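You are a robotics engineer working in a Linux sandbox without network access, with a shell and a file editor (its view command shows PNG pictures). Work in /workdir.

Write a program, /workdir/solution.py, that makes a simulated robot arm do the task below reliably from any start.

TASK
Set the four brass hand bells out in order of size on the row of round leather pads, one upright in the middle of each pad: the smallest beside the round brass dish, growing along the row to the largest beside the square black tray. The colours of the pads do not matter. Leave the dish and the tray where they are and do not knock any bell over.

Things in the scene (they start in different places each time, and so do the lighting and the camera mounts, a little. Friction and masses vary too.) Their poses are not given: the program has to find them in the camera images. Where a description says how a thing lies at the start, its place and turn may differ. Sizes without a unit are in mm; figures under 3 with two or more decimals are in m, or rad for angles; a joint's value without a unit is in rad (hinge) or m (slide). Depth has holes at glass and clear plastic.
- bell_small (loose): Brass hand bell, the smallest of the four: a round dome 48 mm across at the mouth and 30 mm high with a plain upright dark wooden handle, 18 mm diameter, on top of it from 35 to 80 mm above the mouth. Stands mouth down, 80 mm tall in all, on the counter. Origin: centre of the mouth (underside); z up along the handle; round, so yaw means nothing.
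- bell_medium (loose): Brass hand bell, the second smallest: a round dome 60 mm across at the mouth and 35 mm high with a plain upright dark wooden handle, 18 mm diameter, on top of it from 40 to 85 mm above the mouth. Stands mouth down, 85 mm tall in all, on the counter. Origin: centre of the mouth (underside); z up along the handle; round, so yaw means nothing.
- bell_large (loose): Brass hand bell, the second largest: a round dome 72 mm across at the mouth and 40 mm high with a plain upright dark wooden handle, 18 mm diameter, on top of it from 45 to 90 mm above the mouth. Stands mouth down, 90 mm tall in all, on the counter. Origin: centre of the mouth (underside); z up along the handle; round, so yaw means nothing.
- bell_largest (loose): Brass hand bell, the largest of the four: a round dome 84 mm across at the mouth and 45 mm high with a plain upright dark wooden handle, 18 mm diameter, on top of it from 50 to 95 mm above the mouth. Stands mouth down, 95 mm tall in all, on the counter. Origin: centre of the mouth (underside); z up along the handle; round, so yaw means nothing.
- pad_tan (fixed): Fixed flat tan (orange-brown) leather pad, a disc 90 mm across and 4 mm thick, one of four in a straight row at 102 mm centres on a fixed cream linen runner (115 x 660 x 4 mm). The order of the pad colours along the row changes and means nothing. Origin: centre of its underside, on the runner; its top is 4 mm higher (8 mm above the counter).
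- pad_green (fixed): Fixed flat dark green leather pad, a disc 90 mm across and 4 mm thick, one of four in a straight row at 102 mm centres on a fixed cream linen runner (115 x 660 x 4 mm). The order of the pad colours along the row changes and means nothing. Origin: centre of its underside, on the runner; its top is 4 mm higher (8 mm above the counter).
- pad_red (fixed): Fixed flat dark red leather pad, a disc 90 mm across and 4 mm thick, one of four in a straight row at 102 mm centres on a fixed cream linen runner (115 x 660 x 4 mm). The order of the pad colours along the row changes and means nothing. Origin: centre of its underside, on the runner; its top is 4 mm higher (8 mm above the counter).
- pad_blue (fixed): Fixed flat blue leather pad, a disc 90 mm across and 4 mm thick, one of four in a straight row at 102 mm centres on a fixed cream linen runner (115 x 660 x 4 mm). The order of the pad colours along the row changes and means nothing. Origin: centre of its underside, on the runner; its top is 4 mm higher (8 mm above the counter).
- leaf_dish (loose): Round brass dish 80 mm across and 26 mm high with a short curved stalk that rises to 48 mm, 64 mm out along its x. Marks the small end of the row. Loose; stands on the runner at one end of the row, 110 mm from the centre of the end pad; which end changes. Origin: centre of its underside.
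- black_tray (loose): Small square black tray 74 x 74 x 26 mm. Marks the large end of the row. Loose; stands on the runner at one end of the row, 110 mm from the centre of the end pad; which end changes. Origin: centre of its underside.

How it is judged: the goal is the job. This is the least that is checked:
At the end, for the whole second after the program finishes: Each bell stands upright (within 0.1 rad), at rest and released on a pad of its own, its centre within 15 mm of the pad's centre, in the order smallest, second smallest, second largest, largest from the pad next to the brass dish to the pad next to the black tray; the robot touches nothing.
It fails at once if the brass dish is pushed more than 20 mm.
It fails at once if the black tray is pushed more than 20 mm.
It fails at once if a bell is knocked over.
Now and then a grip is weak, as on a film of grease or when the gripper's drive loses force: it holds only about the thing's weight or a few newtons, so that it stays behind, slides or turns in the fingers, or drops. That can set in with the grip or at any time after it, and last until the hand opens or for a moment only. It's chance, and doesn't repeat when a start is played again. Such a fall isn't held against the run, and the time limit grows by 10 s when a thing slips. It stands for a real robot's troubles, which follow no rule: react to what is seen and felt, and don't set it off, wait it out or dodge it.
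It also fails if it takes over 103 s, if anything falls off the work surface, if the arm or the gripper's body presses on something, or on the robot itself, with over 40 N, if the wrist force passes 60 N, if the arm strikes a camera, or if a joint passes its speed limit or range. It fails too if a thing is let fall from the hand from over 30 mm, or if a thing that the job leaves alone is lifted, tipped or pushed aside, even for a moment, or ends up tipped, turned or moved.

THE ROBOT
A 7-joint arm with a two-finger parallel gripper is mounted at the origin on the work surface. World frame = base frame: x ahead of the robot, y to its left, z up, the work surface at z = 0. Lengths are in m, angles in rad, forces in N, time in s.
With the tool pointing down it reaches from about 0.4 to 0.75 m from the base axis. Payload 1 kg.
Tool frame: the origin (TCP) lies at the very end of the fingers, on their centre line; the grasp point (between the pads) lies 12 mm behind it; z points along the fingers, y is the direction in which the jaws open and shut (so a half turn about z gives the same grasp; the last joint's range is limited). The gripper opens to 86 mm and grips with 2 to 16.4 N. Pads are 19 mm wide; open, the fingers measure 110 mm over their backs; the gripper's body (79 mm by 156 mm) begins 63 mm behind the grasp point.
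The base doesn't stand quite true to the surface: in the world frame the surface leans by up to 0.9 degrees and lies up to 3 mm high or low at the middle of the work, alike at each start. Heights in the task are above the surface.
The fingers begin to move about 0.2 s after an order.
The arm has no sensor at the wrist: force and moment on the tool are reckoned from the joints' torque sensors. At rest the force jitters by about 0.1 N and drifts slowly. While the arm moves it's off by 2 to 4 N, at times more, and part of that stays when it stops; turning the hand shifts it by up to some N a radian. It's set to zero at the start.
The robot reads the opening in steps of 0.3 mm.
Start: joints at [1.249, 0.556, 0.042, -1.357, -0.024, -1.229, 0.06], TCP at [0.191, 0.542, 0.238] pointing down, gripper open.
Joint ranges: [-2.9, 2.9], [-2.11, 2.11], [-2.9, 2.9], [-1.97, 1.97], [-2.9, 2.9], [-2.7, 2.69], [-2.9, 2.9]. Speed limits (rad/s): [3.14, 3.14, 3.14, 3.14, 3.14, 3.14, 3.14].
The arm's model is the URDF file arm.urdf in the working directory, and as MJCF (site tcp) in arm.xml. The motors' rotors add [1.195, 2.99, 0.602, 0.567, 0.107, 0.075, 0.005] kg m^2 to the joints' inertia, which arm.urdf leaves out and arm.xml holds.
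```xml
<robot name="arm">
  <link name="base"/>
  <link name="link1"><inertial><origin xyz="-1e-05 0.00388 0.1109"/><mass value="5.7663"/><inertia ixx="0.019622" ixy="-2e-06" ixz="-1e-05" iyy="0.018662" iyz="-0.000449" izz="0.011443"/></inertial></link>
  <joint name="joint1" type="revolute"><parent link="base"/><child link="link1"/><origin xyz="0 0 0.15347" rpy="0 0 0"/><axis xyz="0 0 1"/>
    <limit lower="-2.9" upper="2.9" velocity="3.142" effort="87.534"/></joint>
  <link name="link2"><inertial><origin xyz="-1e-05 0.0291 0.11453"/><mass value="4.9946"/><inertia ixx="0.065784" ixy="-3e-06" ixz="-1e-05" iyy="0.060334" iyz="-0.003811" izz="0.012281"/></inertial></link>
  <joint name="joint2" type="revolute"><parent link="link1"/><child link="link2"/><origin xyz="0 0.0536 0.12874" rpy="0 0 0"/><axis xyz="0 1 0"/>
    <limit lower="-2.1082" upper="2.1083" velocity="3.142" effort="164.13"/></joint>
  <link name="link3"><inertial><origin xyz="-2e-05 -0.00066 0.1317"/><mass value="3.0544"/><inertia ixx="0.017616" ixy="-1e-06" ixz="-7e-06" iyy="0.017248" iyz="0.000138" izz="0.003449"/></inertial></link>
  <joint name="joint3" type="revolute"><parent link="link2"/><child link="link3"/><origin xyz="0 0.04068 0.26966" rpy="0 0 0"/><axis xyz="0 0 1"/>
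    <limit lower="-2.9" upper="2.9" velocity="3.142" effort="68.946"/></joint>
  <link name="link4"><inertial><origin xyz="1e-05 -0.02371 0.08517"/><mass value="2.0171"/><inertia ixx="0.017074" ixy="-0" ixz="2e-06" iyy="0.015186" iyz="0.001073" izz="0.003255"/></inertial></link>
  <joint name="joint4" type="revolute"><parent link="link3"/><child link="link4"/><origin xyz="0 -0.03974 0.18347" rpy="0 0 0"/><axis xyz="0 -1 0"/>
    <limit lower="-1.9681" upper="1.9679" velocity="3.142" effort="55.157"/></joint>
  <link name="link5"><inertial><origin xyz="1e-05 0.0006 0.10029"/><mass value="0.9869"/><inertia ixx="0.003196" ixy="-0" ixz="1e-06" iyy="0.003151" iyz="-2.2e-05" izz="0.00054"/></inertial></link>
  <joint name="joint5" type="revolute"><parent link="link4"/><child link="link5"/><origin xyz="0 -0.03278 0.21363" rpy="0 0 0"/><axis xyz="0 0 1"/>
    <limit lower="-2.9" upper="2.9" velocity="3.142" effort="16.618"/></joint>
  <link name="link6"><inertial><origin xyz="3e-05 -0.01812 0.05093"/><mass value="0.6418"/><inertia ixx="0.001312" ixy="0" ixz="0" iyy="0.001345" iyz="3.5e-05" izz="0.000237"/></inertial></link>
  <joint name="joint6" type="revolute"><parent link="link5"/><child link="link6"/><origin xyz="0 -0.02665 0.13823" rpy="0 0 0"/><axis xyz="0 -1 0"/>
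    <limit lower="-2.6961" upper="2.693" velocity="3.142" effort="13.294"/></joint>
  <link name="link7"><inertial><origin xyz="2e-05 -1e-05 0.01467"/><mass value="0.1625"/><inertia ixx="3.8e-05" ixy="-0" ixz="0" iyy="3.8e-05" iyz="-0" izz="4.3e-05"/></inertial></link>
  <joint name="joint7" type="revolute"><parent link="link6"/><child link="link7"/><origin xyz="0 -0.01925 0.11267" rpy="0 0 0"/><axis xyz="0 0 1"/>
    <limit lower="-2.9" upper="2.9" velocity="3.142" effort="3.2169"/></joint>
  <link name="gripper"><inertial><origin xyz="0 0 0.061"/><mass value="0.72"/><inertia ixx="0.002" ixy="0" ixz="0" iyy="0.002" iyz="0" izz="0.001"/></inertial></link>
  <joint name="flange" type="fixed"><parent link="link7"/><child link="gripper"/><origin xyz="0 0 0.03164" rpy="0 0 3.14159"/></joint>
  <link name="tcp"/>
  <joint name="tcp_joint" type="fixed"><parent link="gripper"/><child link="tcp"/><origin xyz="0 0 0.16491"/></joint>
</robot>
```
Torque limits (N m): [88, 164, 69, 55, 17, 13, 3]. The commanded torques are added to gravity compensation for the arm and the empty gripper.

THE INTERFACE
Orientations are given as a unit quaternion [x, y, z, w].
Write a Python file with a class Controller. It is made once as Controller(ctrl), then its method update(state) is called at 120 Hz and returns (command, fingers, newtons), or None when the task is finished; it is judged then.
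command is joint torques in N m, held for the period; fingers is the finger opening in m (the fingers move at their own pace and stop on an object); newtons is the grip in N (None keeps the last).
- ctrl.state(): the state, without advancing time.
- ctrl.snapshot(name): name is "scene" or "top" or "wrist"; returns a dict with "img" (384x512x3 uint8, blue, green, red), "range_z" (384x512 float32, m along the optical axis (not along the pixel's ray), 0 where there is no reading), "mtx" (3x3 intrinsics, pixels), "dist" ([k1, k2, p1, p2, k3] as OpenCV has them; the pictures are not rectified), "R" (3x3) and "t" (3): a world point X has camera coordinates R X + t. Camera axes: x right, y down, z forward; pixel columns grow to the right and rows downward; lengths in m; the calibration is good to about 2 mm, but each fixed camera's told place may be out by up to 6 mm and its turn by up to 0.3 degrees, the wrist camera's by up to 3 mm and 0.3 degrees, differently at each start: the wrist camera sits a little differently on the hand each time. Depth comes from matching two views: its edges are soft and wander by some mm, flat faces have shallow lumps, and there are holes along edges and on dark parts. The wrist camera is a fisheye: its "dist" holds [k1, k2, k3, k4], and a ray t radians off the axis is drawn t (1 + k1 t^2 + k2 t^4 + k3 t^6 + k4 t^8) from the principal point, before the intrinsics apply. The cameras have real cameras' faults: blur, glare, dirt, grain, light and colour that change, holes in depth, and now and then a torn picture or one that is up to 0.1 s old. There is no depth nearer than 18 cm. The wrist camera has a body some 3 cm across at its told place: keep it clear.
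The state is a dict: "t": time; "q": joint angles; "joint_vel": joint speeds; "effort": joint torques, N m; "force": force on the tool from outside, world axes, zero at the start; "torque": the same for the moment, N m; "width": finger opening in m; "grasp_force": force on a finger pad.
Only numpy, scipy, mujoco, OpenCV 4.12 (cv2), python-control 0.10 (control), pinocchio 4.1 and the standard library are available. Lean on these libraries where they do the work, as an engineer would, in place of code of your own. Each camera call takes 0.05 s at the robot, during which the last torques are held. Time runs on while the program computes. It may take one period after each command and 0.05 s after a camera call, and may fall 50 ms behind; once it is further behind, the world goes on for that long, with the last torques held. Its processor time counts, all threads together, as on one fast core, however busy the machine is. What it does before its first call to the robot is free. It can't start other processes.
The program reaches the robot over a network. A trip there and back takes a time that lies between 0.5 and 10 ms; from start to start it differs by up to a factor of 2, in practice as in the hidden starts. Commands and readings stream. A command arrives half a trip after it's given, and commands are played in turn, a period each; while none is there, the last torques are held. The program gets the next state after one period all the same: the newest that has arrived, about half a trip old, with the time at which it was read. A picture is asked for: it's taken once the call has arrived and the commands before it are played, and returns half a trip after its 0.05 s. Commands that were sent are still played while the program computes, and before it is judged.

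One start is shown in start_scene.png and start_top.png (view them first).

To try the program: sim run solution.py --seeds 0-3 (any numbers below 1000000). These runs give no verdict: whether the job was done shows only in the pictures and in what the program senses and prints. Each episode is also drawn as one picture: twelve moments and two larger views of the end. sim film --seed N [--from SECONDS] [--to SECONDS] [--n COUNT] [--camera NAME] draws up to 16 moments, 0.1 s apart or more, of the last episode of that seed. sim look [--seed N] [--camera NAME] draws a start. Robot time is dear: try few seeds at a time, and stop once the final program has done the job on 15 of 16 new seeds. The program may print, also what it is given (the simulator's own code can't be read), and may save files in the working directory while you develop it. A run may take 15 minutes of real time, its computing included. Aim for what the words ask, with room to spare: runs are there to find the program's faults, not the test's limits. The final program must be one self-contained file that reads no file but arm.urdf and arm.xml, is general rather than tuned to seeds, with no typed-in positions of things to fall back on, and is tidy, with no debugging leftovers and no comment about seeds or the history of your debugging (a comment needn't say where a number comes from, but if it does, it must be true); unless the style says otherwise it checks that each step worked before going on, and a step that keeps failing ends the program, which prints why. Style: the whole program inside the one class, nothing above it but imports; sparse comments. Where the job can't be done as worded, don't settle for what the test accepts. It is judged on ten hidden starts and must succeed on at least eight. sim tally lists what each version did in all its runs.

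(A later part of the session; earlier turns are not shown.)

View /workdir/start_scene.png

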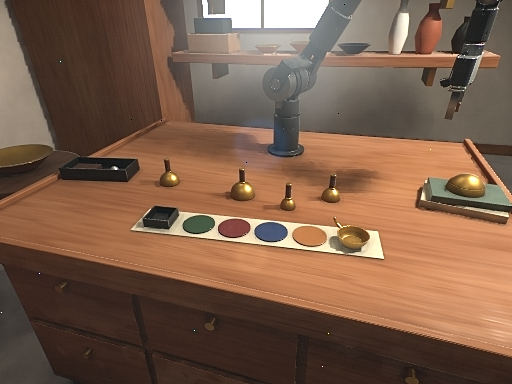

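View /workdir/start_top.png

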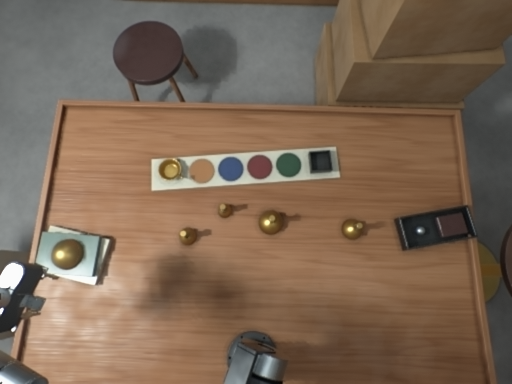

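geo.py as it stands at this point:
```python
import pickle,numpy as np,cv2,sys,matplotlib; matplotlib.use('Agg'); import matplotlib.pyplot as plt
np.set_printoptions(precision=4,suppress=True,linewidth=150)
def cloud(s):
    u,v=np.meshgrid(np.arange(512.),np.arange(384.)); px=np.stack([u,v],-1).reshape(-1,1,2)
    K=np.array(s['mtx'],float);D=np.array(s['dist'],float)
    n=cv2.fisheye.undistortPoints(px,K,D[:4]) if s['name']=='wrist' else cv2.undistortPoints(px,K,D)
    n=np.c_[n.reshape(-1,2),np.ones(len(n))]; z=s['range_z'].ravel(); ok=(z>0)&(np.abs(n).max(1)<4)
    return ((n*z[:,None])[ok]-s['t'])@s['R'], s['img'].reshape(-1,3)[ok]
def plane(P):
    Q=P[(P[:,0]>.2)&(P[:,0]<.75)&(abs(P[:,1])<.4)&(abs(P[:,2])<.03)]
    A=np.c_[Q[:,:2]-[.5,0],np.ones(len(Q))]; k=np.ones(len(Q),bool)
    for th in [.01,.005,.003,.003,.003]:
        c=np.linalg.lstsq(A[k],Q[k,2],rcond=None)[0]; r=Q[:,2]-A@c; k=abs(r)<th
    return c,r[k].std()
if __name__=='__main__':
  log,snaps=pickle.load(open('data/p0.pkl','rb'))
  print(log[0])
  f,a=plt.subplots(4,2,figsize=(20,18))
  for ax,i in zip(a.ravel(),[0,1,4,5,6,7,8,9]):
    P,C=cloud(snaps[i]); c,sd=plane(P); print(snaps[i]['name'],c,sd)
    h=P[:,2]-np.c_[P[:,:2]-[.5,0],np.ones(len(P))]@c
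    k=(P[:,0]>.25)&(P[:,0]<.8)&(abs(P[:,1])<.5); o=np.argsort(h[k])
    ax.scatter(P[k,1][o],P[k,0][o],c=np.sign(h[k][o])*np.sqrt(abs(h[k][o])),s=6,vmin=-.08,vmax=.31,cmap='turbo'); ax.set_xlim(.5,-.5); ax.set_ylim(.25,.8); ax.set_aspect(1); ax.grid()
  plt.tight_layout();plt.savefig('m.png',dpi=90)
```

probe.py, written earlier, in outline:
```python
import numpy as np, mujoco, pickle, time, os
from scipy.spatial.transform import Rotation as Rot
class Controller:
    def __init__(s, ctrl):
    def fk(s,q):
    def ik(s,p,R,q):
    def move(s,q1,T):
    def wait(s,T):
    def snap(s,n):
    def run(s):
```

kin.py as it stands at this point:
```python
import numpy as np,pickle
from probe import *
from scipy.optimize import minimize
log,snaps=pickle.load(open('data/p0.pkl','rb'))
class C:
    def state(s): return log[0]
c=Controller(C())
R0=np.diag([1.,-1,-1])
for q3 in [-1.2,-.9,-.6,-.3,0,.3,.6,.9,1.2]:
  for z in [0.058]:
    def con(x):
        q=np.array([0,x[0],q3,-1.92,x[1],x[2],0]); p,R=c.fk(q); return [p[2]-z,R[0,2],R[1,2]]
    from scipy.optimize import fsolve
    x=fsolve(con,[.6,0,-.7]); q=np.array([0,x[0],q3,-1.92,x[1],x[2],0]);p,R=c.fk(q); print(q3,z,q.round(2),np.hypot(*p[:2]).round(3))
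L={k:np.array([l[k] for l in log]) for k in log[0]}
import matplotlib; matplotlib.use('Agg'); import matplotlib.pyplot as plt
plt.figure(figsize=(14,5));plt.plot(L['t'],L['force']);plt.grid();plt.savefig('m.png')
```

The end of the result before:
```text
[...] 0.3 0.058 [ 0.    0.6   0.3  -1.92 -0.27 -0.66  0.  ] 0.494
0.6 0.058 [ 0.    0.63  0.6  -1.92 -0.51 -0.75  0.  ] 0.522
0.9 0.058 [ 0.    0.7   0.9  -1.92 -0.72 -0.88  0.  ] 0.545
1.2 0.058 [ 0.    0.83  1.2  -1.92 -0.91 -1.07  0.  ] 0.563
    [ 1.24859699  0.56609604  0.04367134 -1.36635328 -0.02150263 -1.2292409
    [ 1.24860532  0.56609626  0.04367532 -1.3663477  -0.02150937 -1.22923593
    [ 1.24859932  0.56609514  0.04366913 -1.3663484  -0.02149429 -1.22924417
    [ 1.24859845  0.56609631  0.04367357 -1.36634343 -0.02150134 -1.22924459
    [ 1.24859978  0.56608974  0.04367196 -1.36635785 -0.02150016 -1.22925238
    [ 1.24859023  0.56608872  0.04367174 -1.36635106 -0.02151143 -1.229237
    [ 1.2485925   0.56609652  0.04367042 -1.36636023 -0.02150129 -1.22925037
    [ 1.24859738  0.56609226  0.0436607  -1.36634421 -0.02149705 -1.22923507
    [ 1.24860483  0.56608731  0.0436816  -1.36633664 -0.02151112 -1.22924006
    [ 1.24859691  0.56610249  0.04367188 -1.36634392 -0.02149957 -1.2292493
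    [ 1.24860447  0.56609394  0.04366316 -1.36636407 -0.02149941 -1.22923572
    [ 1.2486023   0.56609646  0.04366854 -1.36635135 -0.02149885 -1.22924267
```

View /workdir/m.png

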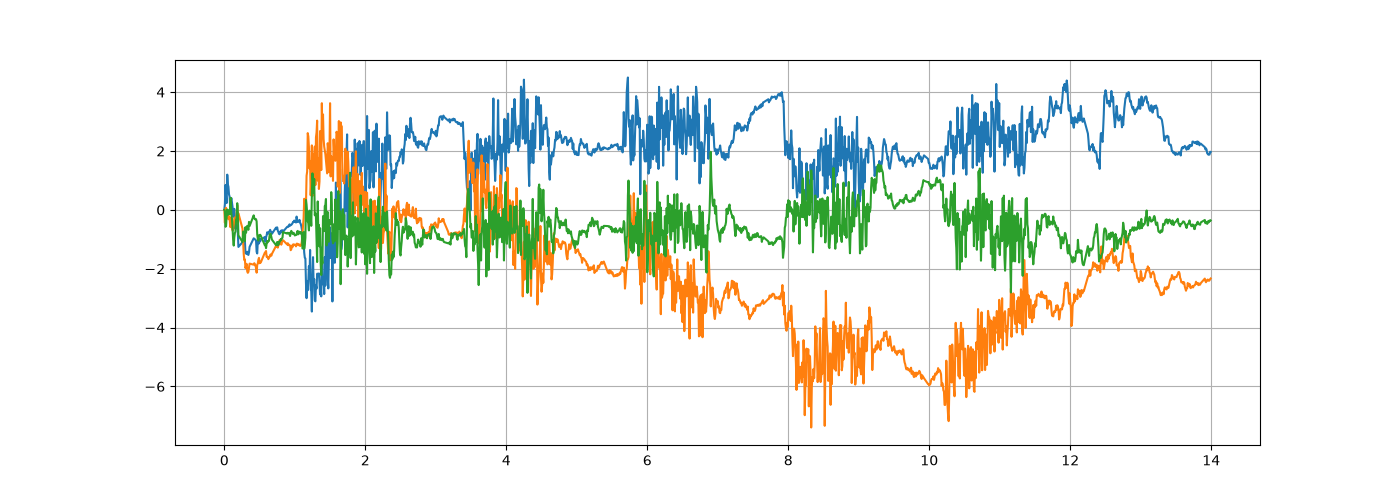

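```bash
cd /workdir; cat > an2.py <<'E'
from geo import *
from probe import *
log,snaps=pickle.load(open('data/p0.pkl','rb'))
L={k:np.array([l[k] for l in log]) for k in log[0]}
m=mujoco.MjModel.from_xml_path('arm.xml'); d=mujoco.MjData(m); m.opt.gravity[:]=0
from scipy.signal import savgol_filter
A=savgol_filter(L['joint_vel'],21,2,deriv=1,delta=1/120,axis=0); T=[]
for q,v,a in zip(L['q'],L['joint_vel'],A):
    d.qpos[:]=q;d.qvel[:]=v;d.qacc[:]=a;mujoco.mj_inverse(m,d);T.append(d.qfrc_inverse.copy())
F=L['tau']-np.array(T)
f,a=plt.subplots(3,4,figsize=(20,13));a=a.ravel()
for j in range(7): a[j].plot(L['joint_vel'][:,j],F[:,j],'.',ms=2);a[j].grid()
for ax,(i,c) in zip(a[7:],[(5,(.495,.268)),(7,(.452,-.127)),(7,(.411,-.21)),(6,(.421,.045)),(0,(.5,.268))]):
    P,_=cloud(snaps[i]);pl,_=plane(P);h=P[:,2]-np.c_[P[:,:2]-[.5,0],np.ones(len(P))]@pl
    k=(np.hypot(*(P[:,:2]-c).T)<.02)&(h>.07); c=np.median(P[k,:2],0)
    r=np.hypot(*(P[:,:2]-c).T);k=r<.06;ax.plot(r[k],h[k],'.',ms=2);ax.set_aspect(1);ax.grid()
    for R,H in zip([.024,.03,.036,.042],[.03,.035,.04,.045]): t=np.linspace(0,1.57);ax.plot(R*np.cos(t),H*np.sin(t),'r',lw=.5)
plt.tight_layout();plt.savefig('m.png',dpi=85)
f,a=plt.subplots(4,3,figsize=(20,15))
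for i,ax in enumerate(a.ravel()):
    st,S=pickle.load(open(f'data/s{i}.pkl','rb'));P,C=cloud(S[0]);c,sd=plane(P);print(c,sd,plane(cloud(S[2])[0]))
    h=P[:,2]-np.c_[P[:,:2]-[.5,0],np.ones(len(P))]@c
    k=(P[:,0]>.1)&(P[:,0]<.9)&(abs(P[:,1])<.75); o=np.argsort(h[k])
    ax.scatter(P[k,1][o],P[k,0][o],c=np.sign(h[k][o])*np.sqrt(abs(h[k][o])),s=2,vmin=-.08,vmax=.31,cmap='turbo'); ax.set_xlim(.75,-.75); ax.set_ylim(.1,.9); ax.set_aspect(1); ax.grid()
plt.tight_layout();plt.savefig('m2.png',dpi=95)
E
python3 an2.py
```

View /workdir/m.png

View /workdir/m2.png

```text
[ 0.0057  0.0017 -0.0044] 0.0016355182916439504 (array([ 0.0047, -0.0007, -0.0085]), np.float64(0.0015219949301142797))
[ 0.0098 -0.0036 -0.0012] 0.0016460810501252093 (array([ 0.0037,  0.0011, -0.006 ]), np.float64(0.0015171552851364757))
[ 0.0064 -0.0089  0.0036] 0.0016529055355722388 (array([ 0.0049, -0.0067, -0.0017]), np.float64(0.0015099833243351123))
[ 0.0049 -0.0023 -0.0075] 0.0016473896768336074 (array([ 0.002 , -0.0036,  0.0033]), np.float64(0.0015426464150599369))
[ 0.0056 -0.003   0.0028] 0.0016390202461256667 (array([ 0.0008, -0.0054,  0.0019]), np.float64(0.0014986459658742645))
[ 0.0095 -0.0098 -0.0017] 0.0016376005423467737 (array([ 0.0108, -0.0069,  0.002 ]), np.float64(0.0015673282426569895))
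[ 0.0113 -0.0046  0.0002] 0.0016452119909940639 (array([ 0.0021, -0.0023,  0.003 ]), np.float64(0.0015227853632479866))
[ 0.008  -0.0035  0.0024] 0.0016413737819286655 (array([ 0.0066, -0.0072, -0.0033]), np.float64(0.0015457429422070157))
[ 0.0097 -0.0049  0.0001] 0.0016514006971102089 (array([ 0.0094, -0.0006, -0.0028]), np.float64(0.0015402331260064856))
[ 0.0071 -0.0009  0.0054] 0.0016479766844768688 (array([ 0.0101, -0.005 , -0.0043]), np.float64(0.0015395286517617917))
[ 0.0011 -0.0048  0.0007] 0.0016616921464305085 (array([ 0.0009, -0.0055, -0.0023]), np.float64(0.0015019372545674312))
[ 0.0099 -0.     -0.001 ] 0.001642225260938394 (array([ 0.0099, -0.007 , -0.007 ]), np.float64(0.0015202544323306196))
```

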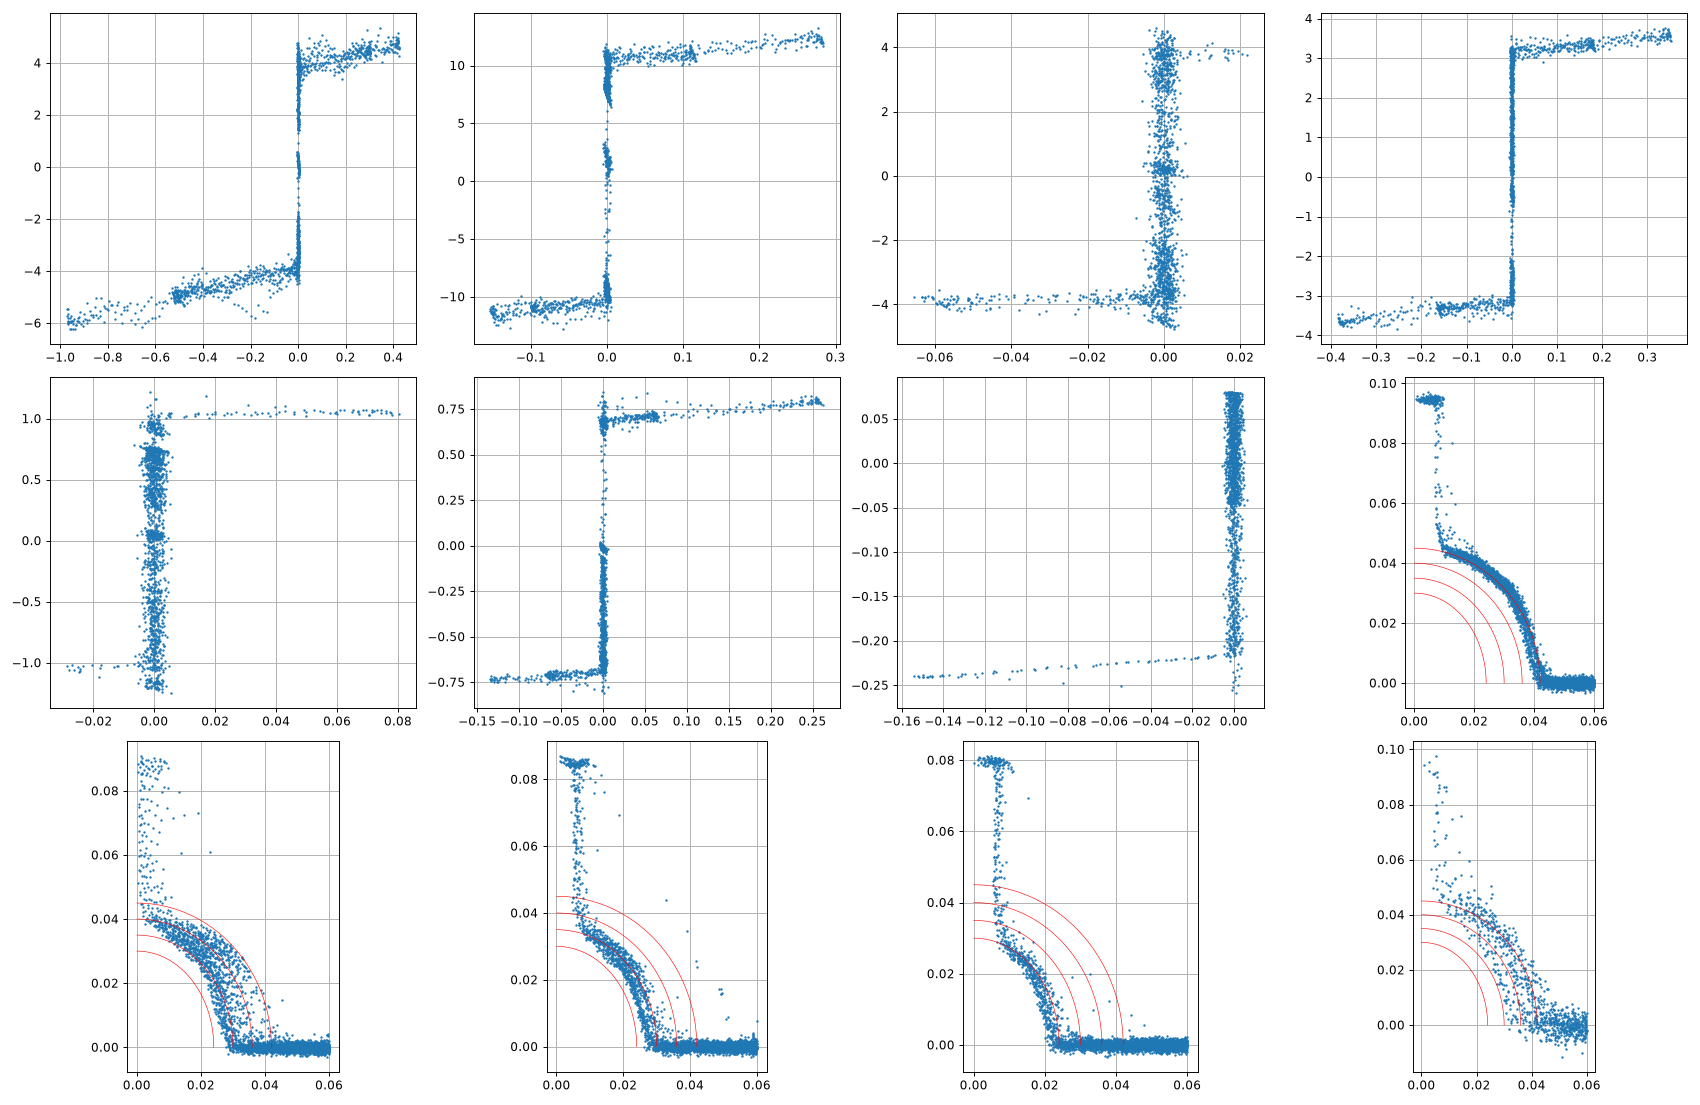

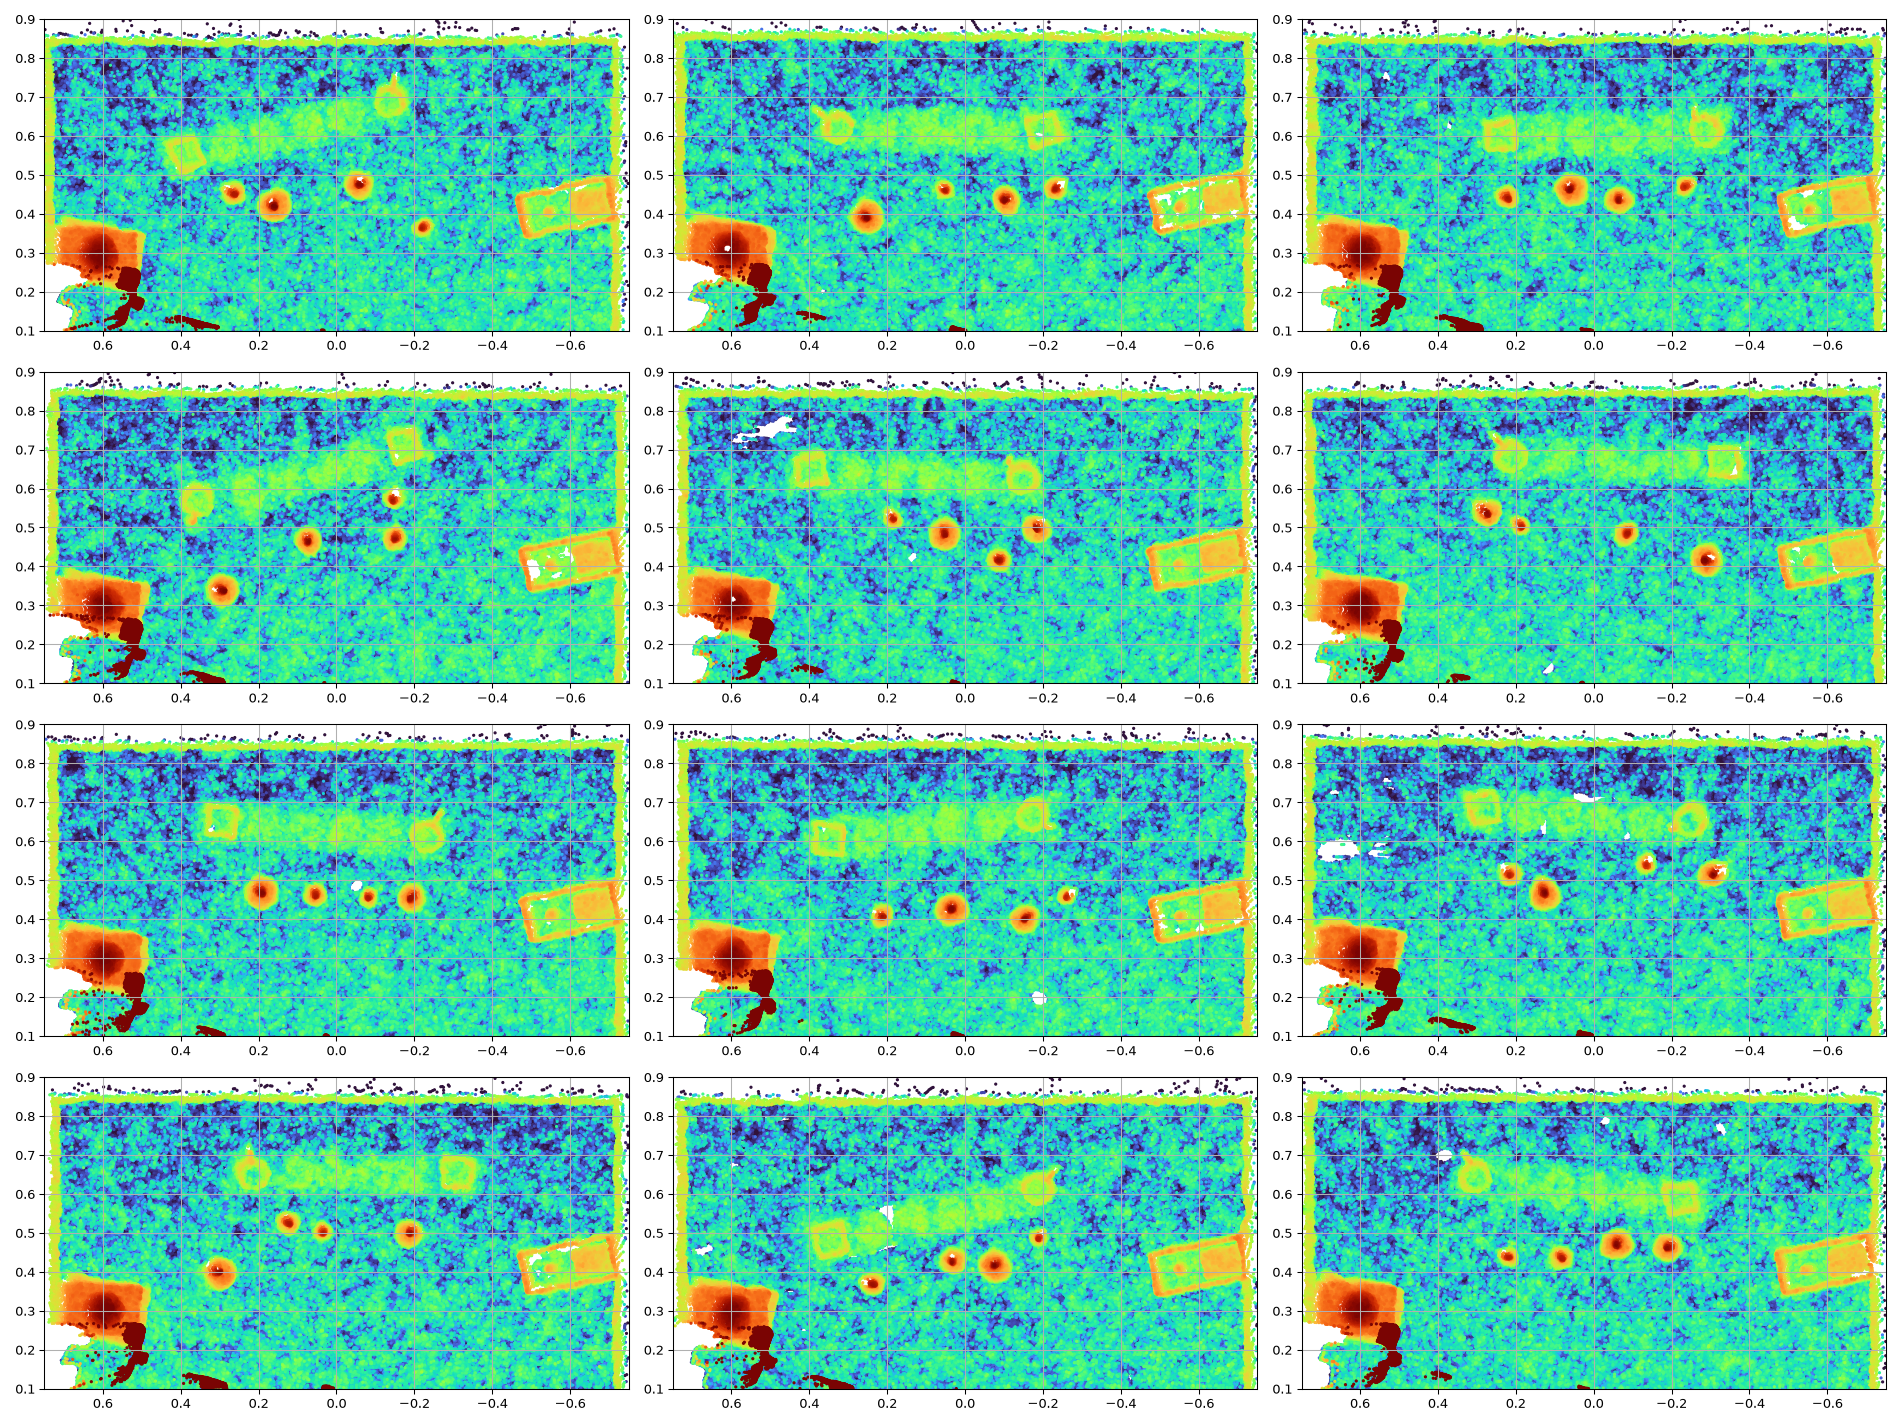

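```bash
cd /workdir; cat > solution.py <<'E'
from types import SimpleNamespace

import cv2
import mujoco
import numpy as np
from scipy import ndimage
from scipy.interpolate import CubicSpline
from scipy.optimize import least_squares
from scipy.spatial.transform import Rotation


class Controller:
    """Sets four hand bells out on their pads in order of size.

    The job is a generator that yields once per control period. The top camera
    gives the layout; the wrist camera measures each bell before and after a move.
    A hand pose is (x, y, z, turn): fingers down, turned from facing outward.
    """

    NAMES = ("smallest", "second smallest", "second largest", "largest")
    HANDLE_RADIUS = 0.009
    PAD_RADIUS = 0.045
    PAD_TOP = 0.008
    PAD_PLACES = 0.102 * np.array([-1.5, -0.5, 0.5, 1.5])
    END_PLACE = 0.263
    DISH_RADIUS = 0.068
    TRAY_RADIUS = 0.053

    OPEN = 0.056
    GRIP = 15.0
    GRIP_DEPTH = 0.022
    # A bell that slides leaves the fingers before it can scrape over a pad.
    LOW_LIFT = GRIP_DEPTH + PAD_TOP + 0.008
    HIGH_LIFT = 0.14
    HOVER = 0.135
    LOOK = 0.175
    REACH = (0.39, 0.75)
    TOLERANCE = 0.005
    TRIES = 6

    CELL = 0.004
    GRID_ORIGIN = np.array([0.2, -0.7])
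    GRID_SHAPE = (160, 350)

    PERIOD = 1 / 120
    COULOMB = np.array([3.8, 10.4, 3.8, 3.15, 1.02, 0.68, 0.215])
    VISCOUS = np.array([2.0, 6.0, 1.5, 1.3, 0.4, 0.4, 0.16])
    WRIST_STIFFNESS = np.array([0, 0, 0, 0, 40.0, 40.0, 4.0])
    WRIST_DAMPING = np.array([0, 0, 0, 0, 0.8, 0.8, 0.06])

    def __init__(self, ctrl):
        cv2.setNumThreads(1)
        self.ctrl = ctrl
        self.model = mujoco.MjModel.from_xml_path("arm.xml")
        self.model.opt.gravity[:] = 0
        self.data = mujoco.MjData(self.model)
        self.cells = np.moveaxis(np.indices(self.GRID_SHAPE), 0, -1) * self.CELL + self.GRID_ORIGIN
        self.rays = {}
        self.camera_bias = np.zeros(2)
        self.bells = {}
        self.pads = self.ends = self.clutter = self.surface = None

        self.state = ctrl.state()
        self.q_ref = np.array(self.state["q"])
        self.v_ref, self.a_ref, self.integral = np.zeros((3, 7))
        self.pose = np.append(self.tool(self.q_ref)[0], 0.0)
        self.opening = self.OPEN
        self.push = 0.0
        self.job = self.run()

    def update(self, state):
        self.state = state
        self.push += 0.25 * (state["force"][2] - self.push)
        try:
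            next(self.job)
        except StopIteration:
            return None
        except RuntimeError as reason:
            print(f"Stopped at {state['t']:.1f} s: {reason}")
            return None
        return self.torques(), self.opening, self.GRIP

    # The job

    def run(self):
        yield from self.survey()
        yield from self.calibrate_wrist_camera()
        yield from self.measure_row()
        for _ in range(3):
            while waiting := [size for size in range(4) if not self.in_place(size)]:
                yield from self.put_in_place(min(waiting, key=lambda size: self.route(size).cost))
            if (yield from self.inspect_row()):
                print(f"All four bells stand on their pads at {self.state['t']:.1f} s")
                return
        raise RuntimeError("the finished row keeps failing its inspection")

    def survey(self):
        for _ in range(3):
            view = yield from self.look("top")
            if self.find_row(view):
                break
        else:
            raise RuntimeError("cannot find the row of pads")
        self.surface = view.plane
        self.note_bells(view)
        tall = ndimage.binary_opening(self.height_map(view, 1.0) > 0.015)

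        for along in (0.0, 0.2, -0.2):
            if len(self.bells) < 4:
                middle = self.pads.mean(0)
                spot = self.turned(middle, along / np.linalg.norm(middle)) * 0.8
                self.note_bells((yield from self.look_down_on(spot, extra_height=0.07)))
        if len(self.bells) < 4:
            raise RuntimeError(f"found only {len(self.bells)} of the four bells")

        for centre, radius in self.discs():
            tall &= np.linalg.norm(self.cells - centre, axis=-1) > radius + 0.025
        self.clutter = ndimage.distance_transform_edt(~tall) * self.CELL - 0.015

    def calibrate_wrist_camera(self):
        """A bell seen with the hand turned both ways shows how far off the camera sits."""
        for size in sorted(self.bells, key=lambda size: -self.bells[size].xy[1]):
            seen, axes = [], []
            for turn in (-1.2, 1.2):
                seen.append((yield from self.locate(size, turn)).xy)
                axes.append(self.tool(self.state["q"])[1][:2, :2])
            bias = np.linalg.solve(axes[0] - axes[1], seen[1] - seen[0])
            if np.linalg.norm(bias) < 0.009:
                self.camera_bias = bias
                return
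        raise RuntimeError("the wrist camera's views do not agree")

    def measure_row(self):
        for turn in (0.0, 0.4, -0.4):
            view = yield from self.look_down_on(self.pads.mean(0), turn, extra_height=0.02)
            pads = self.fit_pads(view)
            if pads is not None and self.dish_contrast(view, self.row_ends(pads)) > 0:
                self.pads, self.ends, self.surface = pads, self.row_ends(pads), view.plane
                return
        raise RuntimeError("the wrist camera cannot confirm the row of pads")

    def put_in_place(self, size):
        bell = yield from self.locate(size)
        for _ in range(self.TRIES):
            route = self.route(size)
            if not np.isfinite(route.cost):
                raise RuntimeError(f"the pad of the {self.NAMES[size]} bell is not free")
            trouble = yield from self.transfer(size, route)
            yield from self.let_go()
            bell = yield from self.locate(size)
            miss = np.linalg.norm(bell.xy - self.pads[size])
            print(f"{self.state['t']:5.1f} s: {self.NAMES[size]} bell {trouble or 'set down'}, "
                  f"{1000 * miss:.1f} mm from the middle of its pad, tilt {bell.tilt:.2f} rad")
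            if self.in_place(size):
                return
        raise RuntimeError(f"the {self.NAMES[size]} bell is not on its pad after {self.TRIES} tries")

    def transfer(self, size, route):
        """Picks a bell up and stands it on its pad. Returns what went wrong, if anything."""
        bell = self.bells[size]
        grip_height = self.bell_shape(size)[2] - self.GRIP_DEPTH
        grip_xy = bell.xy + bell.lean * grip_height
        grip_z = bell.z + grip_height
        yield from self.travel([*grip_xy, self.height(grip_xy, self.HOVER), 0.0])
        if (yield from self.descend(grip_z, speed=0.12, limit=8.0)):
            return "met the fingers too early"
        yield from self.close_fingers()
        if not self.holding():
            return "was missed"

        if (yield from self.move_z(grip_z + route.lift, speed=0.12, stop=self.lost)) or self.lost():
            return "slipped out while being lifted"
        landing_z = self.height(self.pads[size], self.PAD_TOP + grip_height)
        end_z = landing_z - self.PAD_TOP + route.lift
        points = route.points + np.outer(np.linspace(1, 0, len(route.points)), grip_xy - bell.xy)
        heights = np.linspace(self.pose[2], end_z, len(points))
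        poses = np.column_stack([points, heights, np.zeros(len(points))])
        if (yield from self.follow(poses, speed=0.25, stop=self.lost)):
            self.bells[size].xy = self.pose[:2].copy()
            return "slipped out on the way"

        bell.xy = self.pads[size].copy()
        if route.lift > self.LOW_LIFT:
            yield from self.move_z(end_z - route.lift + self.LOW_LIFT, speed=0.15)
        touched = yield from self.descend(landing_z - 0.008, speed=0.035, limit=4.0)
        if self.lost():
            return "slipped out over its pad"
        return None if touched else "set down without being felt to land"

    def close_fingers(self):
        self.opening = 0.0
        yield from self.wait(1.2, until=lambda: self.holding() and self.state["grasp_force"] > 1.0)
        yield from self.wait(0.25)

    def let_go(self):
        hover = self.height(self.pose[:2], self.HOVER)
        if self.lost():
            yield from self.move_z(max(hover, self.pose[2]))
        self.opening = self.OPEN
        if not (yield from self.wait(2.0, until=lambda: self.state["width"] > self.OPEN - 0.005)):
            raise RuntimeError("the fingers do not open")
        yield from self.move_z(max(hover, self.pose[2]))

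    def locate(self, size, turn=0.0):
        for swing, extra_height in ((0.0, 0.0), (0.3, 0.03), (-0.3, 0.06), (0.0, 0.1)):
            spot = self.bells[size].xy
            view = yield from self.look_down_on(spot, turn + swing, extra_height)
            seen = self.note_bells(view, spot, 0.14 + 2 * extra_height)
            if size in seen and np.linalg.norm(self.bells[size].xy - spot) < 0.05:
                return self.bells[size]
        raise RuntimeError(f"the {self.NAMES[size]} bell cannot be found standing")

    def inspect_row(self):
        middle = self.pads.mean(0)
        view = yield from self.look_down_on(middle, extra_height=0.05)
        seen = self.note_bells(view, middle, 0.2)
        for size in range(4):
            if size not in seen or not self.in_place(size):
                yield from self.locate(size)
        return all(self.in_place(size) for size in range(4))

    def in_place(self, size):
        bell = self.bells[size]
        return np.linalg.norm(bell.xy - self.pads[size]) < self.TOLERANCE and bell.tilt < 0.06

    def holding(self):
        return abs(self.state["width"] - 2 * self.HANDLE_RADIUS) < 0.004

    def lost(self):
        return self.state["width"] < 2 * self.HANDLE_RADIUS - 0.004

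    # Routes

    def discs(self, without=None):
        bells = [(bell.xy, self.bell_shape(size)[0]) for size, bell in self.bells.items() if size != without]
        return bells + [(self.ends[0], self.DISH_RADIUS), (self.ends[1], self.TRAY_RADIUS)]

    def route(self, size):
        """The best low Bezier curve to the bell's pad around everything else, or else one over it all."""
        start, goal = self.bells[size].xy, self.pads[size]
        room = self.clutter
        for centre, radius in self.discs(without=size):
            room = np.minimum(room, np.linalg.norm(self.cells - centre, axis=-1) - radius)
        room = room - self.bell_shape(size)[0]

        spokes = self.circle(12)
        pulls = np.vstack([np.zeros(2), *(length * spokes for length in (0.07, 0.16, 0.3))])
        u = np.linspace(0, 1, 40)[:, None]
        near = (1 - u) ** 3 * start + 3 * u * (1 - u) ** 2 * ((2 * start + goal) / 3 + pulls[:, None])
        far = u ** 3 * goal + 3 * u ** 2 * (1 - u) * ((start + 2 * goal) / 3 + pulls[:, None])
        curves = (near[:, None] + far[None]).reshape(-1, len(u), 2)

        index = np.moveaxis((curves - self.GRID_ORIGIN) / self.CELL, -1, 0)
        gap = ndimage.map_coordinates(room, index, order=1)
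        reach = np.linalg.norm(curves, axis=-1)
        steps = np.linalg.norm(np.diff(curves, axis=1), axis=-1)
        cost = (steps * (1 + 200 * np.maximum(0.035 - gap[:, 1:], 0))).sum(1) + 5 * steps.max(1)
        # Near its ends a route need be no roomier than the ends themselves.
        needed = np.full(gap.shape, 0.015)
        for end in (0, -1):
            away = np.linalg.norm(curves - curves[0, end], axis=-1)
            needed = np.minimum(needed, gap[0, end] - 0.002 + 0.15 * away)
        inner = min(self.REACH[0], reach[0, 0] - 0.001)
        cost[((gap < needed) | (reach < inner) | (reach > self.REACH[1])).any(1)] = np.inf

        best = np.argmin(cost)
        if gap[0, -1] < 0.002:
            return SimpleNamespace(cost=np.inf)
        if np.isfinite(cost[best]):
            return SimpleNamespace(cost=cost[best], points=curves[best], lift=self.LOW_LIFT)
        return SimpleNamespace(cost=100.0, points=self.arc(start, goal), lift=self.HIGH_LIFT)

    # Seeing

    def look_down_on(self, spot, turn=0.0, extra_height=0.0):
        xy = spot - 0.06 * self.turned(spot / np.linalg.norm(spot), turn)
        xy *= max(1.0, 0.36 / np.linalg.norm(xy))
        yield from self.travel([*xy, self.height(xy, self.LOOK + extra_height), turn])
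        return (yield from self.look("wrist"))

    def look(self, camera):
        """Takes a picture and gives its points as (x, y, height above the counter)."""
        for _ in range(3):
            yield from self.wait(0.15)
            view = self.unproject(camera, self.ctrl.snapshot(camera))
            if view is not None:
                return view
        raise RuntimeError(f"the {camera} camera does not show the counter")

    def unproject(self, camera, shot):
        view = SimpleNamespace(fisheye=camera == "wrist", image=shot["img"], R=np.array(shot["R"]),
                               t=np.array(shot["t"]), K=np.array(shot["mtx"]), dist=np.array(shot["dist"]))
        depth = shot["range_z"]
        if camera not in self.rays:
            pixels = np.indices(depth.shape, dtype=float)[::-1].reshape(2, -1).T[:, None].copy()
            lens = cv2.fisheye if view.fisheye else cv2
            flat = lens.undistortPoints(pixels, view.K, view.dist)[:, 0]
            self.rays[camera] = np.column_stack([flat, np.ones(len(flat))])
        if view.fisheye:
            view.t = view.t - view.R @ self.tool(self.state["q"])[1][:, :2] @ self.camera_bias
        view.eye = -view.R.T @ view.t
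        rays, depth = self.rays[camera], depth.ravel()
        valid = (depth > 0) & (np.abs(rays[:, 0]) < 2) & (np.abs(rays[:, 1]) < 2)
        points = (rays[valid] * depth[valid, None] - view.t) @ view.R
        reach = np.hypot(points[:, 0], points[:, 1])
        points = points[(points[:, 0] > 0.2) & (reach < 0.82) & (points[:, 2] > -0.03) & (points[:, 2] < 0.125)]

        sample = points[points[:, 2] < 0.025][::7]
        if len(sample) < 500:
            return None
        basis = np.column_stack([sample[:, :2], np.ones(len(sample))])
        view.plane = np.array([0, 0, np.median(sample[:, 2])])
        for band in (0.008, 0.004, 0.003, 0.0025, 0.0025):
            flat = np.abs(sample[:, 2] - basis @ view.plane) < band
            view.plane = np.linalg.lstsq(basis[flat], sample[flat, 2], rcond=None)[0]
        points[:, 2] -= points[:, :2] @ view.plane[:2] + view.plane[2]
        view.points = points
        return view if flat.mean() > 0.5 else None

    def colours(self, view, xy, height):
        """The picture's colours at places a given height above the counter."""
        world = np.dstack([xy, xy @ view.plane[:2] + view.plane[2] + height])
        local = (world @ view.R.T + view.t).reshape(-1, 1, 3)
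        lens = cv2.fisheye if view.fisheye else cv2
        pixels = lens.projectPoints(local, np.zeros(3), np.zeros(3), view.K, view.dist)[0]
        pixels = pixels.reshape(xy.shape).astype(np.float32)
        return cv2.remap(view.image.astype(np.float32), pixels, None, cv2.INTER_LINEAR)

    def height_map(self, view, blur):
        index = np.rint((view.points[:, :2] - self.GRID_ORIGIN) / self.CELL).astype(int)
        inside = ((index >= 0) & (index < self.GRID_SHAPE)).all(1)
        cell = np.ravel_multi_index(index[inside].T, self.GRID_SHAPE)
        total, count = (np.bincount(cell, weights, np.prod(self.GRID_SHAPE)).reshape(self.GRID_SHAPE)
                        for weights in (view.points[inside, 2], None))
        mean, seen = total / np.maximum(count, 1), (count > 0).astype(float)
        return ndimage.gaussian_filter(mean, blur) / np.maximum(ndimage.gaussian_filter(seen, blur), 0.2)

    def find_row(self, view):
        """Matches the relief of the runner, its pads and its two end pieces against the height map."""
        relief = np.clip(self.height_map(view, 1.0), -0.002, 0.010).astype(np.float32)
        relief = cv2.pyrDown(np.pad(relief, 40))
        offsets = np.moveaxis(np.indices((91, 91)) - 45, 0, -1) * 2 * self.CELL

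        def match(angle):
            along, across = np.abs(np.moveaxis(self.turned(offsets, -angle), -1, 0))
            model = 0.004 * ((along < 0.33) & (across < 0.0575))
            for place in self.PAD_PLACES[2:]:
                model[np.hypot(along - place, across) < self.PAD_RADIUS] = self.PAD_TOP
            model[np.hypot(along - self.END_PLACE, across) < 0.04] = 0.010
            model = cv2.GaussianBlur(model.astype(np.float32), (3, 3), 0)
            model -= (across < 0.09) * (along < 0.36) * model.sum() / ((across < 0.09) * (along < 0.36)).sum()
            scores = cv2.filter2D(relief, -1, model / np.sum(model ** 2), borderType=cv2.BORDER_CONSTANT)
            _, score, _, (column, row) = cv2.minMaxLoc(scores)
            return score, angle, self.GRID_ORIGIN + self.CELL * (2 * np.array([row, column]) - 40)

        rough = max(map(match, np.arange(0, np.pi, 0.1)), key=lambda found: found[0])[1]
        score, angle, middle = max(map(match, rough + np.linspace(-0.06, 0.06, 7)), key=lambda found: found[0])
        pads = middle + np.outer(self.PAD_PLACES, [np.cos(angle), np.sin(angle)])
        contrast = self.dish_contrast(view, self.row_ends(pads))
        self.pads = pads if contrast > 0 else pads[::-1]
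        self.ends = self.row_ends(self.pads)
        return score > 0.6 and abs(contrast) > 10

    def row_ends(self, pads):
        return pads.mean(0) + np.outer([-1, 1], pads[-1] - pads.mean(0)) * self.END_PLACE / self.PAD_PLACES[-1]

    def dish_contrast(self, view, ends):
        """How much yellower the thing at the first end is than the thing at the second."""
        patch = np.vstack([radius * self.circle(16) for radius in (0.01, 0.02, 0.028)])
        colours = self.colours(view, ends[:, None] + patch, 0.015)
        yellow = np.median(colours[..., 2] - colours[..., 0], axis=1)
        return yellow[0] - yellow[1]

    def fit_pads(self, view):
        """Fits the row to the rims of the pads, where leather gives way to the paler runner."""
        def centres(row):
            return row[:2] + np.outer(self.PAD_PLACES, [np.cos(row[2]), np.sin(row[2])])

        direction = self.pads[-1] - self.pads[0]
        row = np.append(self.pads.mean(0), np.arctan2(direction[1], direction[0]))
        pad, spokes = np.repeat(np.arange(4), 48), np.tile(self.circle(48), (4, 1))
        for window in (0.018, 0.008, 0.005):
            origins = centres(row)[pad]
            radii = self.PAD_RADIUS + np.arange(-window, window, 0.0005)
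            side_shows = np.sum((view.eye[:2] - origins) * spokes, axis=1) > self.PAD_RADIUS
            heights = self.PAD_TOP - 0.004 * side_shows[:, None]
            paleness = self.colours(view, origins[:, None] + radii[:, None] * spokes[:, None], heights).min(-1)
            rise = ndimage.gaussian_filter1d(paleness, 2.0, axis=1, order=1, mode="nearest")
            rim = origins + radii[rise.argmax(1), None] * spokes
            fit = least_squares(lambda row: np.linalg.norm(rim - centres(row)[pad], axis=1) - self.PAD_RADIUS,
                                row, loss="cauchy", f_scale=window / 5, x_scale=[1, 1, 8])
            row = fit.x
        return centres(row) if np.mean(np.abs(fit.fun) < 0.0015) > 0.55 else None

    def note_bells(self, view, around=(0.0, 0.0), within=REACH[1]):
        """Records the standing bells near a spot and returns their sizes."""
        relief = self.height_map(view, 2.0)
        peaks = (relief == ndimage.maximum_filter(relief, 11)) & (relief > 0.018)
        peaks &= np.linalg.norm(self.cells - around, axis=-1) < within
        for end in self.ends:
            peaks &= np.linalg.norm(self.cells - end, axis=-1) > 0.055
        fits = filter(None, (self.fit_bell(view, guess) for guess in self.cells[peaks]))
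        found = {bell.size: bell for bell in sorted(fits, key=lambda bell: bell.support)}
        self.bells.update(found)
        return set(found)

    def fit_bell(self, view, guess):
        """Fits a dome with a handle, of free size and lean, to the points about a guess."""
        points = view.points[np.hypot(*(view.points[:, :2] - guess).T) < 0.055]
        raised = points[points[:, 2] > self.PAD_TOP + 0.004]
        if len(raised) < 40:
            return None
        raised = raised[::1 + len(raised) // 500]

        def distances(shape, cloud):
            radius, dome, top = self.bell_shape(shape[3] * 100)
            offset = cloud - shape[:3]
            axis = np.append(shape[4:] * 20, 1.0)
            z = offset @ axis / np.linalg.norm(axis)
            r = np.sqrt(np.maximum(np.sum(offset ** 2, axis=1) - z ** 2, 1e-12))
            level = np.hypot(r / radius, z / dome)
            to_dome = level * (level - 1) / np.hypot(r / radius ** 2, z / dome ** 2)
            return np.minimum(to_dome, np.maximum(r - self.HANDLE_RADIUS, z - top))

        # Size and lean are scaled so that all six unknowns act like lengths.
        on_pad = np.linalg.norm(self.pads - guess, axis=1).min() < self.PAD_RADIUS + 0.01
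        shape = np.array([*guess, self.PAD_TOP * on_pad, 0.015, 0.0, 0.0])
        for scale, unknowns in ((0.004, [0, 1, 3]), (0.0015, list(range(6)) if view.fisheye else [0, 1, 3])):
            def misfit(values):
                shape[unknowns] = values
                return distances(shape, raised)
            shape[unknowns] = least_squares(misfit, shape[unknowns], loss="cauchy", f_scale=scale,
                                            x_scale=0.005, xtol=1e-4, max_nfev=25).x

        size, lean = round(shape[3] * 100), shape[4:] * 20
        radius, dome, _ = self.bell_shape(size)
        near = points[np.hypot(*(points[:, :2] - shape[:2]).T) < radius + 0.008]
        gap = distances(shape, near)
        explained = np.abs(np.minimum(gap, np.maximum(near[:, 2] - self.PAD_TOP, 0))) < 0.005
        support = np.sum(explained & (near[:, 2] > shape[2] + dome / 2))
        if (not 0 <= size < 4 or abs(shape[3] * 100 - size) > 0.4 or support < 25 or explained.mean() < 0.8
                or np.linalg.norm(lean) > 0.35 or not -0.005 < shape[2] < 0.014):
            return None
        return SimpleNamespace(size=size, xy=shape[:2], z=view.plane @ [*shape[:2], 1] + shape[2],
                               lean=lean, tilt=np.linalg.norm(lean), support=support)

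    @staticmethod
    def bell_shape(size):
        """Mouth radius, dome height and full height of bell 0 (smallest) to 3 (largest)."""
        return 0.024 + 0.006 * size, 0.030 + 0.005 * size, 0.080 + 0.005 * size

    def height(self, xy, above):
        return self.surface @ [*xy, 1] + above

    # Moving

    def wait(self, seconds, until=lambda: False):
        end = self.state["t"] + seconds
        while self.state["t"] < end:
            if until():
                return True
            yield
        return False

    def travel(self, pose):
        rest = np.linspace(self.pose[2:], pose[2:], 20)
        yield from self.follow(np.column_stack([self.arc(self.pose[:2], pose[:2], 20), rest]), speed=0.55)

    def move_z(self, z, speed=0.25, stop=None, brake=0.15):
        poses = np.tile(self.pose, (8, 1))
        poses[:, 2] = np.linspace(self.pose[2], z, len(poses))
        return (yield from self.follow(poses, speed, stop, brake))

    def descend(self, z, speed, limit):
        """Goes down to z, or until something pushes back. Returns whether something did."""
        history = []

        def contact():
            history.append(self.push)
            return self.push - np.median(history) > limit

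        return (yield from self.move_z(z, speed, contact, brake=0.02))

    def follow(self, poses, speed, stop=None, brake=0.2):
        """Runs through evenly timed poses at a peak speed. Brakes and returns True if stop() comes true."""
        joints = [self.q_ref]
        for pose in poses:
            joints.append(self.inverse_kinematics(pose, joints[-1]))
        knots = np.linspace(0, 1, len(poses))
        joints = np.array(joints[1:]) + np.outer(1 - knots, self.q_ref - joints[1])
        path = CubicSpline(knots, joints)
        stride = np.linalg.norm(np.diff(poses[:, :3], axis=0), axis=1).max() * (len(poses) - 1)
        swing = np.abs(path(knots, 1)).max(0) / [1.2, 1.2, 1.2, 1.2, 1.5, 1.5, 2.2]
        duration = max(1.875 * stride / speed, 1.875 * swing.max(), np.sqrt(5.8 * stride / 1.2), 0.3)
        yield

        phase, u, rate, stopped, last = 0.0, 0.0, 1.0, False, self.state["t"]
        while phase < 1 and rate > 0:
            step, last = min(self.state["t"] - last, 3 * self.PERIOD), self.state["t"]
            stopped = stopped or bool(stop and stop())
            rate = max(rate - stopped * step / brake, 0.0)
            phase = min(phase + rate * step / duration, 1.0)
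            u = phase ** 3 * (10 - 15 * phase + 6 * phase ** 2)
            du = 30 * (phase * (1 - phase)) ** 2 * rate / duration
            ddu = 60 * phase * (1 - phase) * (1 - 2 * phase) * (rate / duration) ** 2
            self.q_ref, self.v_ref = path(u), path(u, 1) * du
            self.a_ref = path(u, 1) * ddu + path(u, 2) * du ** 2
            if np.abs(self.q_ref - self.state["q"])[:6].max() > 0.08:
                raise RuntimeError("the arm is not following its path")
            yield
        self.pose = CubicSpline(knots, poses)(u)
        if not stopped:
            target = self.tool(self.q_ref)[0]
            yield from self.wait(0.3, until=lambda: np.linalg.norm(self.tool(self.state["q"])[0] - target) < 0.0007)
        return stopped

    def tool(self, q):
        self.data.qpos[:] = q
        mujoco.mj_kinematics(self.model, self.data)
        return self.data.site_xpos[0].copy(), self.data.site_xmat[0].reshape(3, 3).copy()

    def inverse_kinematics(self, pose, q):
        yaw = np.arctan2(pose[1], pose[0]) + pose[3]
        wanted = np.array([[np.cos(yaw), np.sin(yaw), 0], [np.sin(yaw), -np.cos(yaw), 0], [0, 0, -1]])
        # Swinging the elbow aside lets the hand come nearer the base.
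        elbow = -1.1 * np.exp(-((np.hypot(pose[0], pose[1]) - 0.35) / 0.22) ** 2)
        jacobian = np.zeros((7, 7))
        jacobian[6, 2] = 1
        for _ in range(40):
            position, rotation = self.tool(q)
            twist = Rotation.from_matrix(wanted @ rotation.T).as_rotvec()
            error = np.concatenate([pose[:3] - position, twist, [elbow - q[2]]])
            if np.abs(error).max() < 1e-6:
                if np.all(np.abs(q) < self.model.jnt_range[:, 1] - 0.025):
                    return q
                break
            mujoco.mj_comPos(self.model, self.data)
            mujoco.mj_jacSite(self.model, self.data, jacobian[:3], jacobian[3:6], 0)
            change = np.linalg.solve(jacobian, error)
            q = q + change * min(1.0, 0.3 / np.abs(change).max())
        raise RuntimeError(f"the point {np.round(pose[:3], 3)} is out of reach")

    def torques(self):
        error = self.q_ref - self.state["q"]
        lag = self.v_ref - self.state["joint_vel"]
        self.integral = 0.99 * self.integral + 1600 * self.PERIOD * np.clip(error, -0.004, 0.004)
        self.data.qpos[:], self.data.qvel[:] = self.state["q"], self.v_ref
        self.data.qacc[:] = self.a_ref + 400 * error + 36 * lag + self.integral
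        mujoco.mj_inverse(self.model, self.data)
        friction = 0.8 * self.COULOMB * np.tanh((self.v_ref + 6 * error) / 0.012) + self.VISCOUS * self.v_ref
        torque = self.data.qfrc_inverse + friction + self.WRIST_STIFFNESS * error + self.WRIST_DAMPING * lag
        limit = np.array([88, 164, 69, 55, 17, 13, 3]) * 0.6
        return np.clip(torque, -limit, limit)

    # Plane geometry

    @staticmethod
    def turned(xy, angle):
        return xy @ np.array([[np.cos(angle), np.sin(angle)], [-np.sin(angle), np.cos(angle)]])

    @staticmethod
    def circle(count):
        angles = np.linspace(0, 2 * np.pi, count, endpoint=False)
        return np.column_stack([np.cos(angles), np.sin(angles)])

    @staticmethod
    def arc(start, end, count=40):
        """Points from start to end, evenly spaced in distance and bearing from the base."""
        reach = np.linspace(np.hypot(*start), np.hypot(*end), count)
        bearing = np.linspace(np.arctan2(start[1], start[0]), np.arctan2(end[1], end[0]), count)
        return np.column_stack([reach * np.cos(bearing), reach * np.sin(bearing)])
E
cat > off.py <<'E'
import pickle,time,numpy as np
from solution import Controller
np.set_printoptions(precision=4,suppress=True,linewidth=170)
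class C:
    def __init__(s,st): s.st=st
    def state(s): return s.st
def drain(g):
    try:
        while True: next(g)
    except StopIteration as e: return e.value
if __name__=='__main__':
  for i in range(12):
    st,S=pickle.load(open(f'data/s{i}.pkl','rb'))
    for s in S[:2]:
        c=Controller(C(st)); t=time.process_time(); v=c.unproject('top',s); t1=time.process_time(); ok=c.find_row(v); t2=time.process_time(); c.note_bells(v); t3=time.process_time()
        print(i,ok,c.pads[[0,3]].ravel(),c.dish_contrast(v,c.ends),[(k,b.xy.round(3).tolist(),int(b.support)) for k,b in sorted(c.bells.items())],np.diff([t,t1,t2,t3]).round(2))
  log,S=pickle.load(open('data/p0.pkl','rb'))
  c=Controller(C(log[0])); v=c.unproject('top',S[0]); c.find_row(v); print(c.pads.ravel())
  for s in S[5:]:
    c.state=s['st']; v=c.unproject('wrist',s); p=c.fit_pads(v); print(None if p is None else p.ravel(), c.dish_contrast(v,c.ends))
    t=time.process_time();seen=c.note_bells(v); print('    ',[(k,c.bells[k].xy.round(4).tolist(),round(float(c.bells[k].z),4),round(float(c.bells[k].tilt),3)) for k in sorted(seen)],time.process_time()-t)
E
OMP_NUM_THREADS=1 python3 off.py
```

```text
Traceback (most recent call last):
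  File "/workdir/off.py", line 15, in <module>
    c=Controller(C(st)); t=time.process_time(); v=c.unproject('top',s); t1=time.process_time(); ok=c.find_row(v); t2=time.process_time(); c.note_bells(v); t3=time.process_time()
                                                                                                   ~~~~~~~~~~^^^
  File "/workdir/solution.py", line 340, in find_row
    relief = np.clip(self.height_map(view, 1.0), -0.002, 0.010).astype(np.float32)
                     ~~~~~~~~~~~~~~~^^^^^^^^^^^
  File "/workdir/solution.py", line 330, in height_map
    index = np.rint((view.points[:, :2] - self.GRID_ORIGIN) / self.CELL).astype(int)
                     ^^^^^^^^^^^
AttributeError: 'NoneType' object has no attribute 'points'
```

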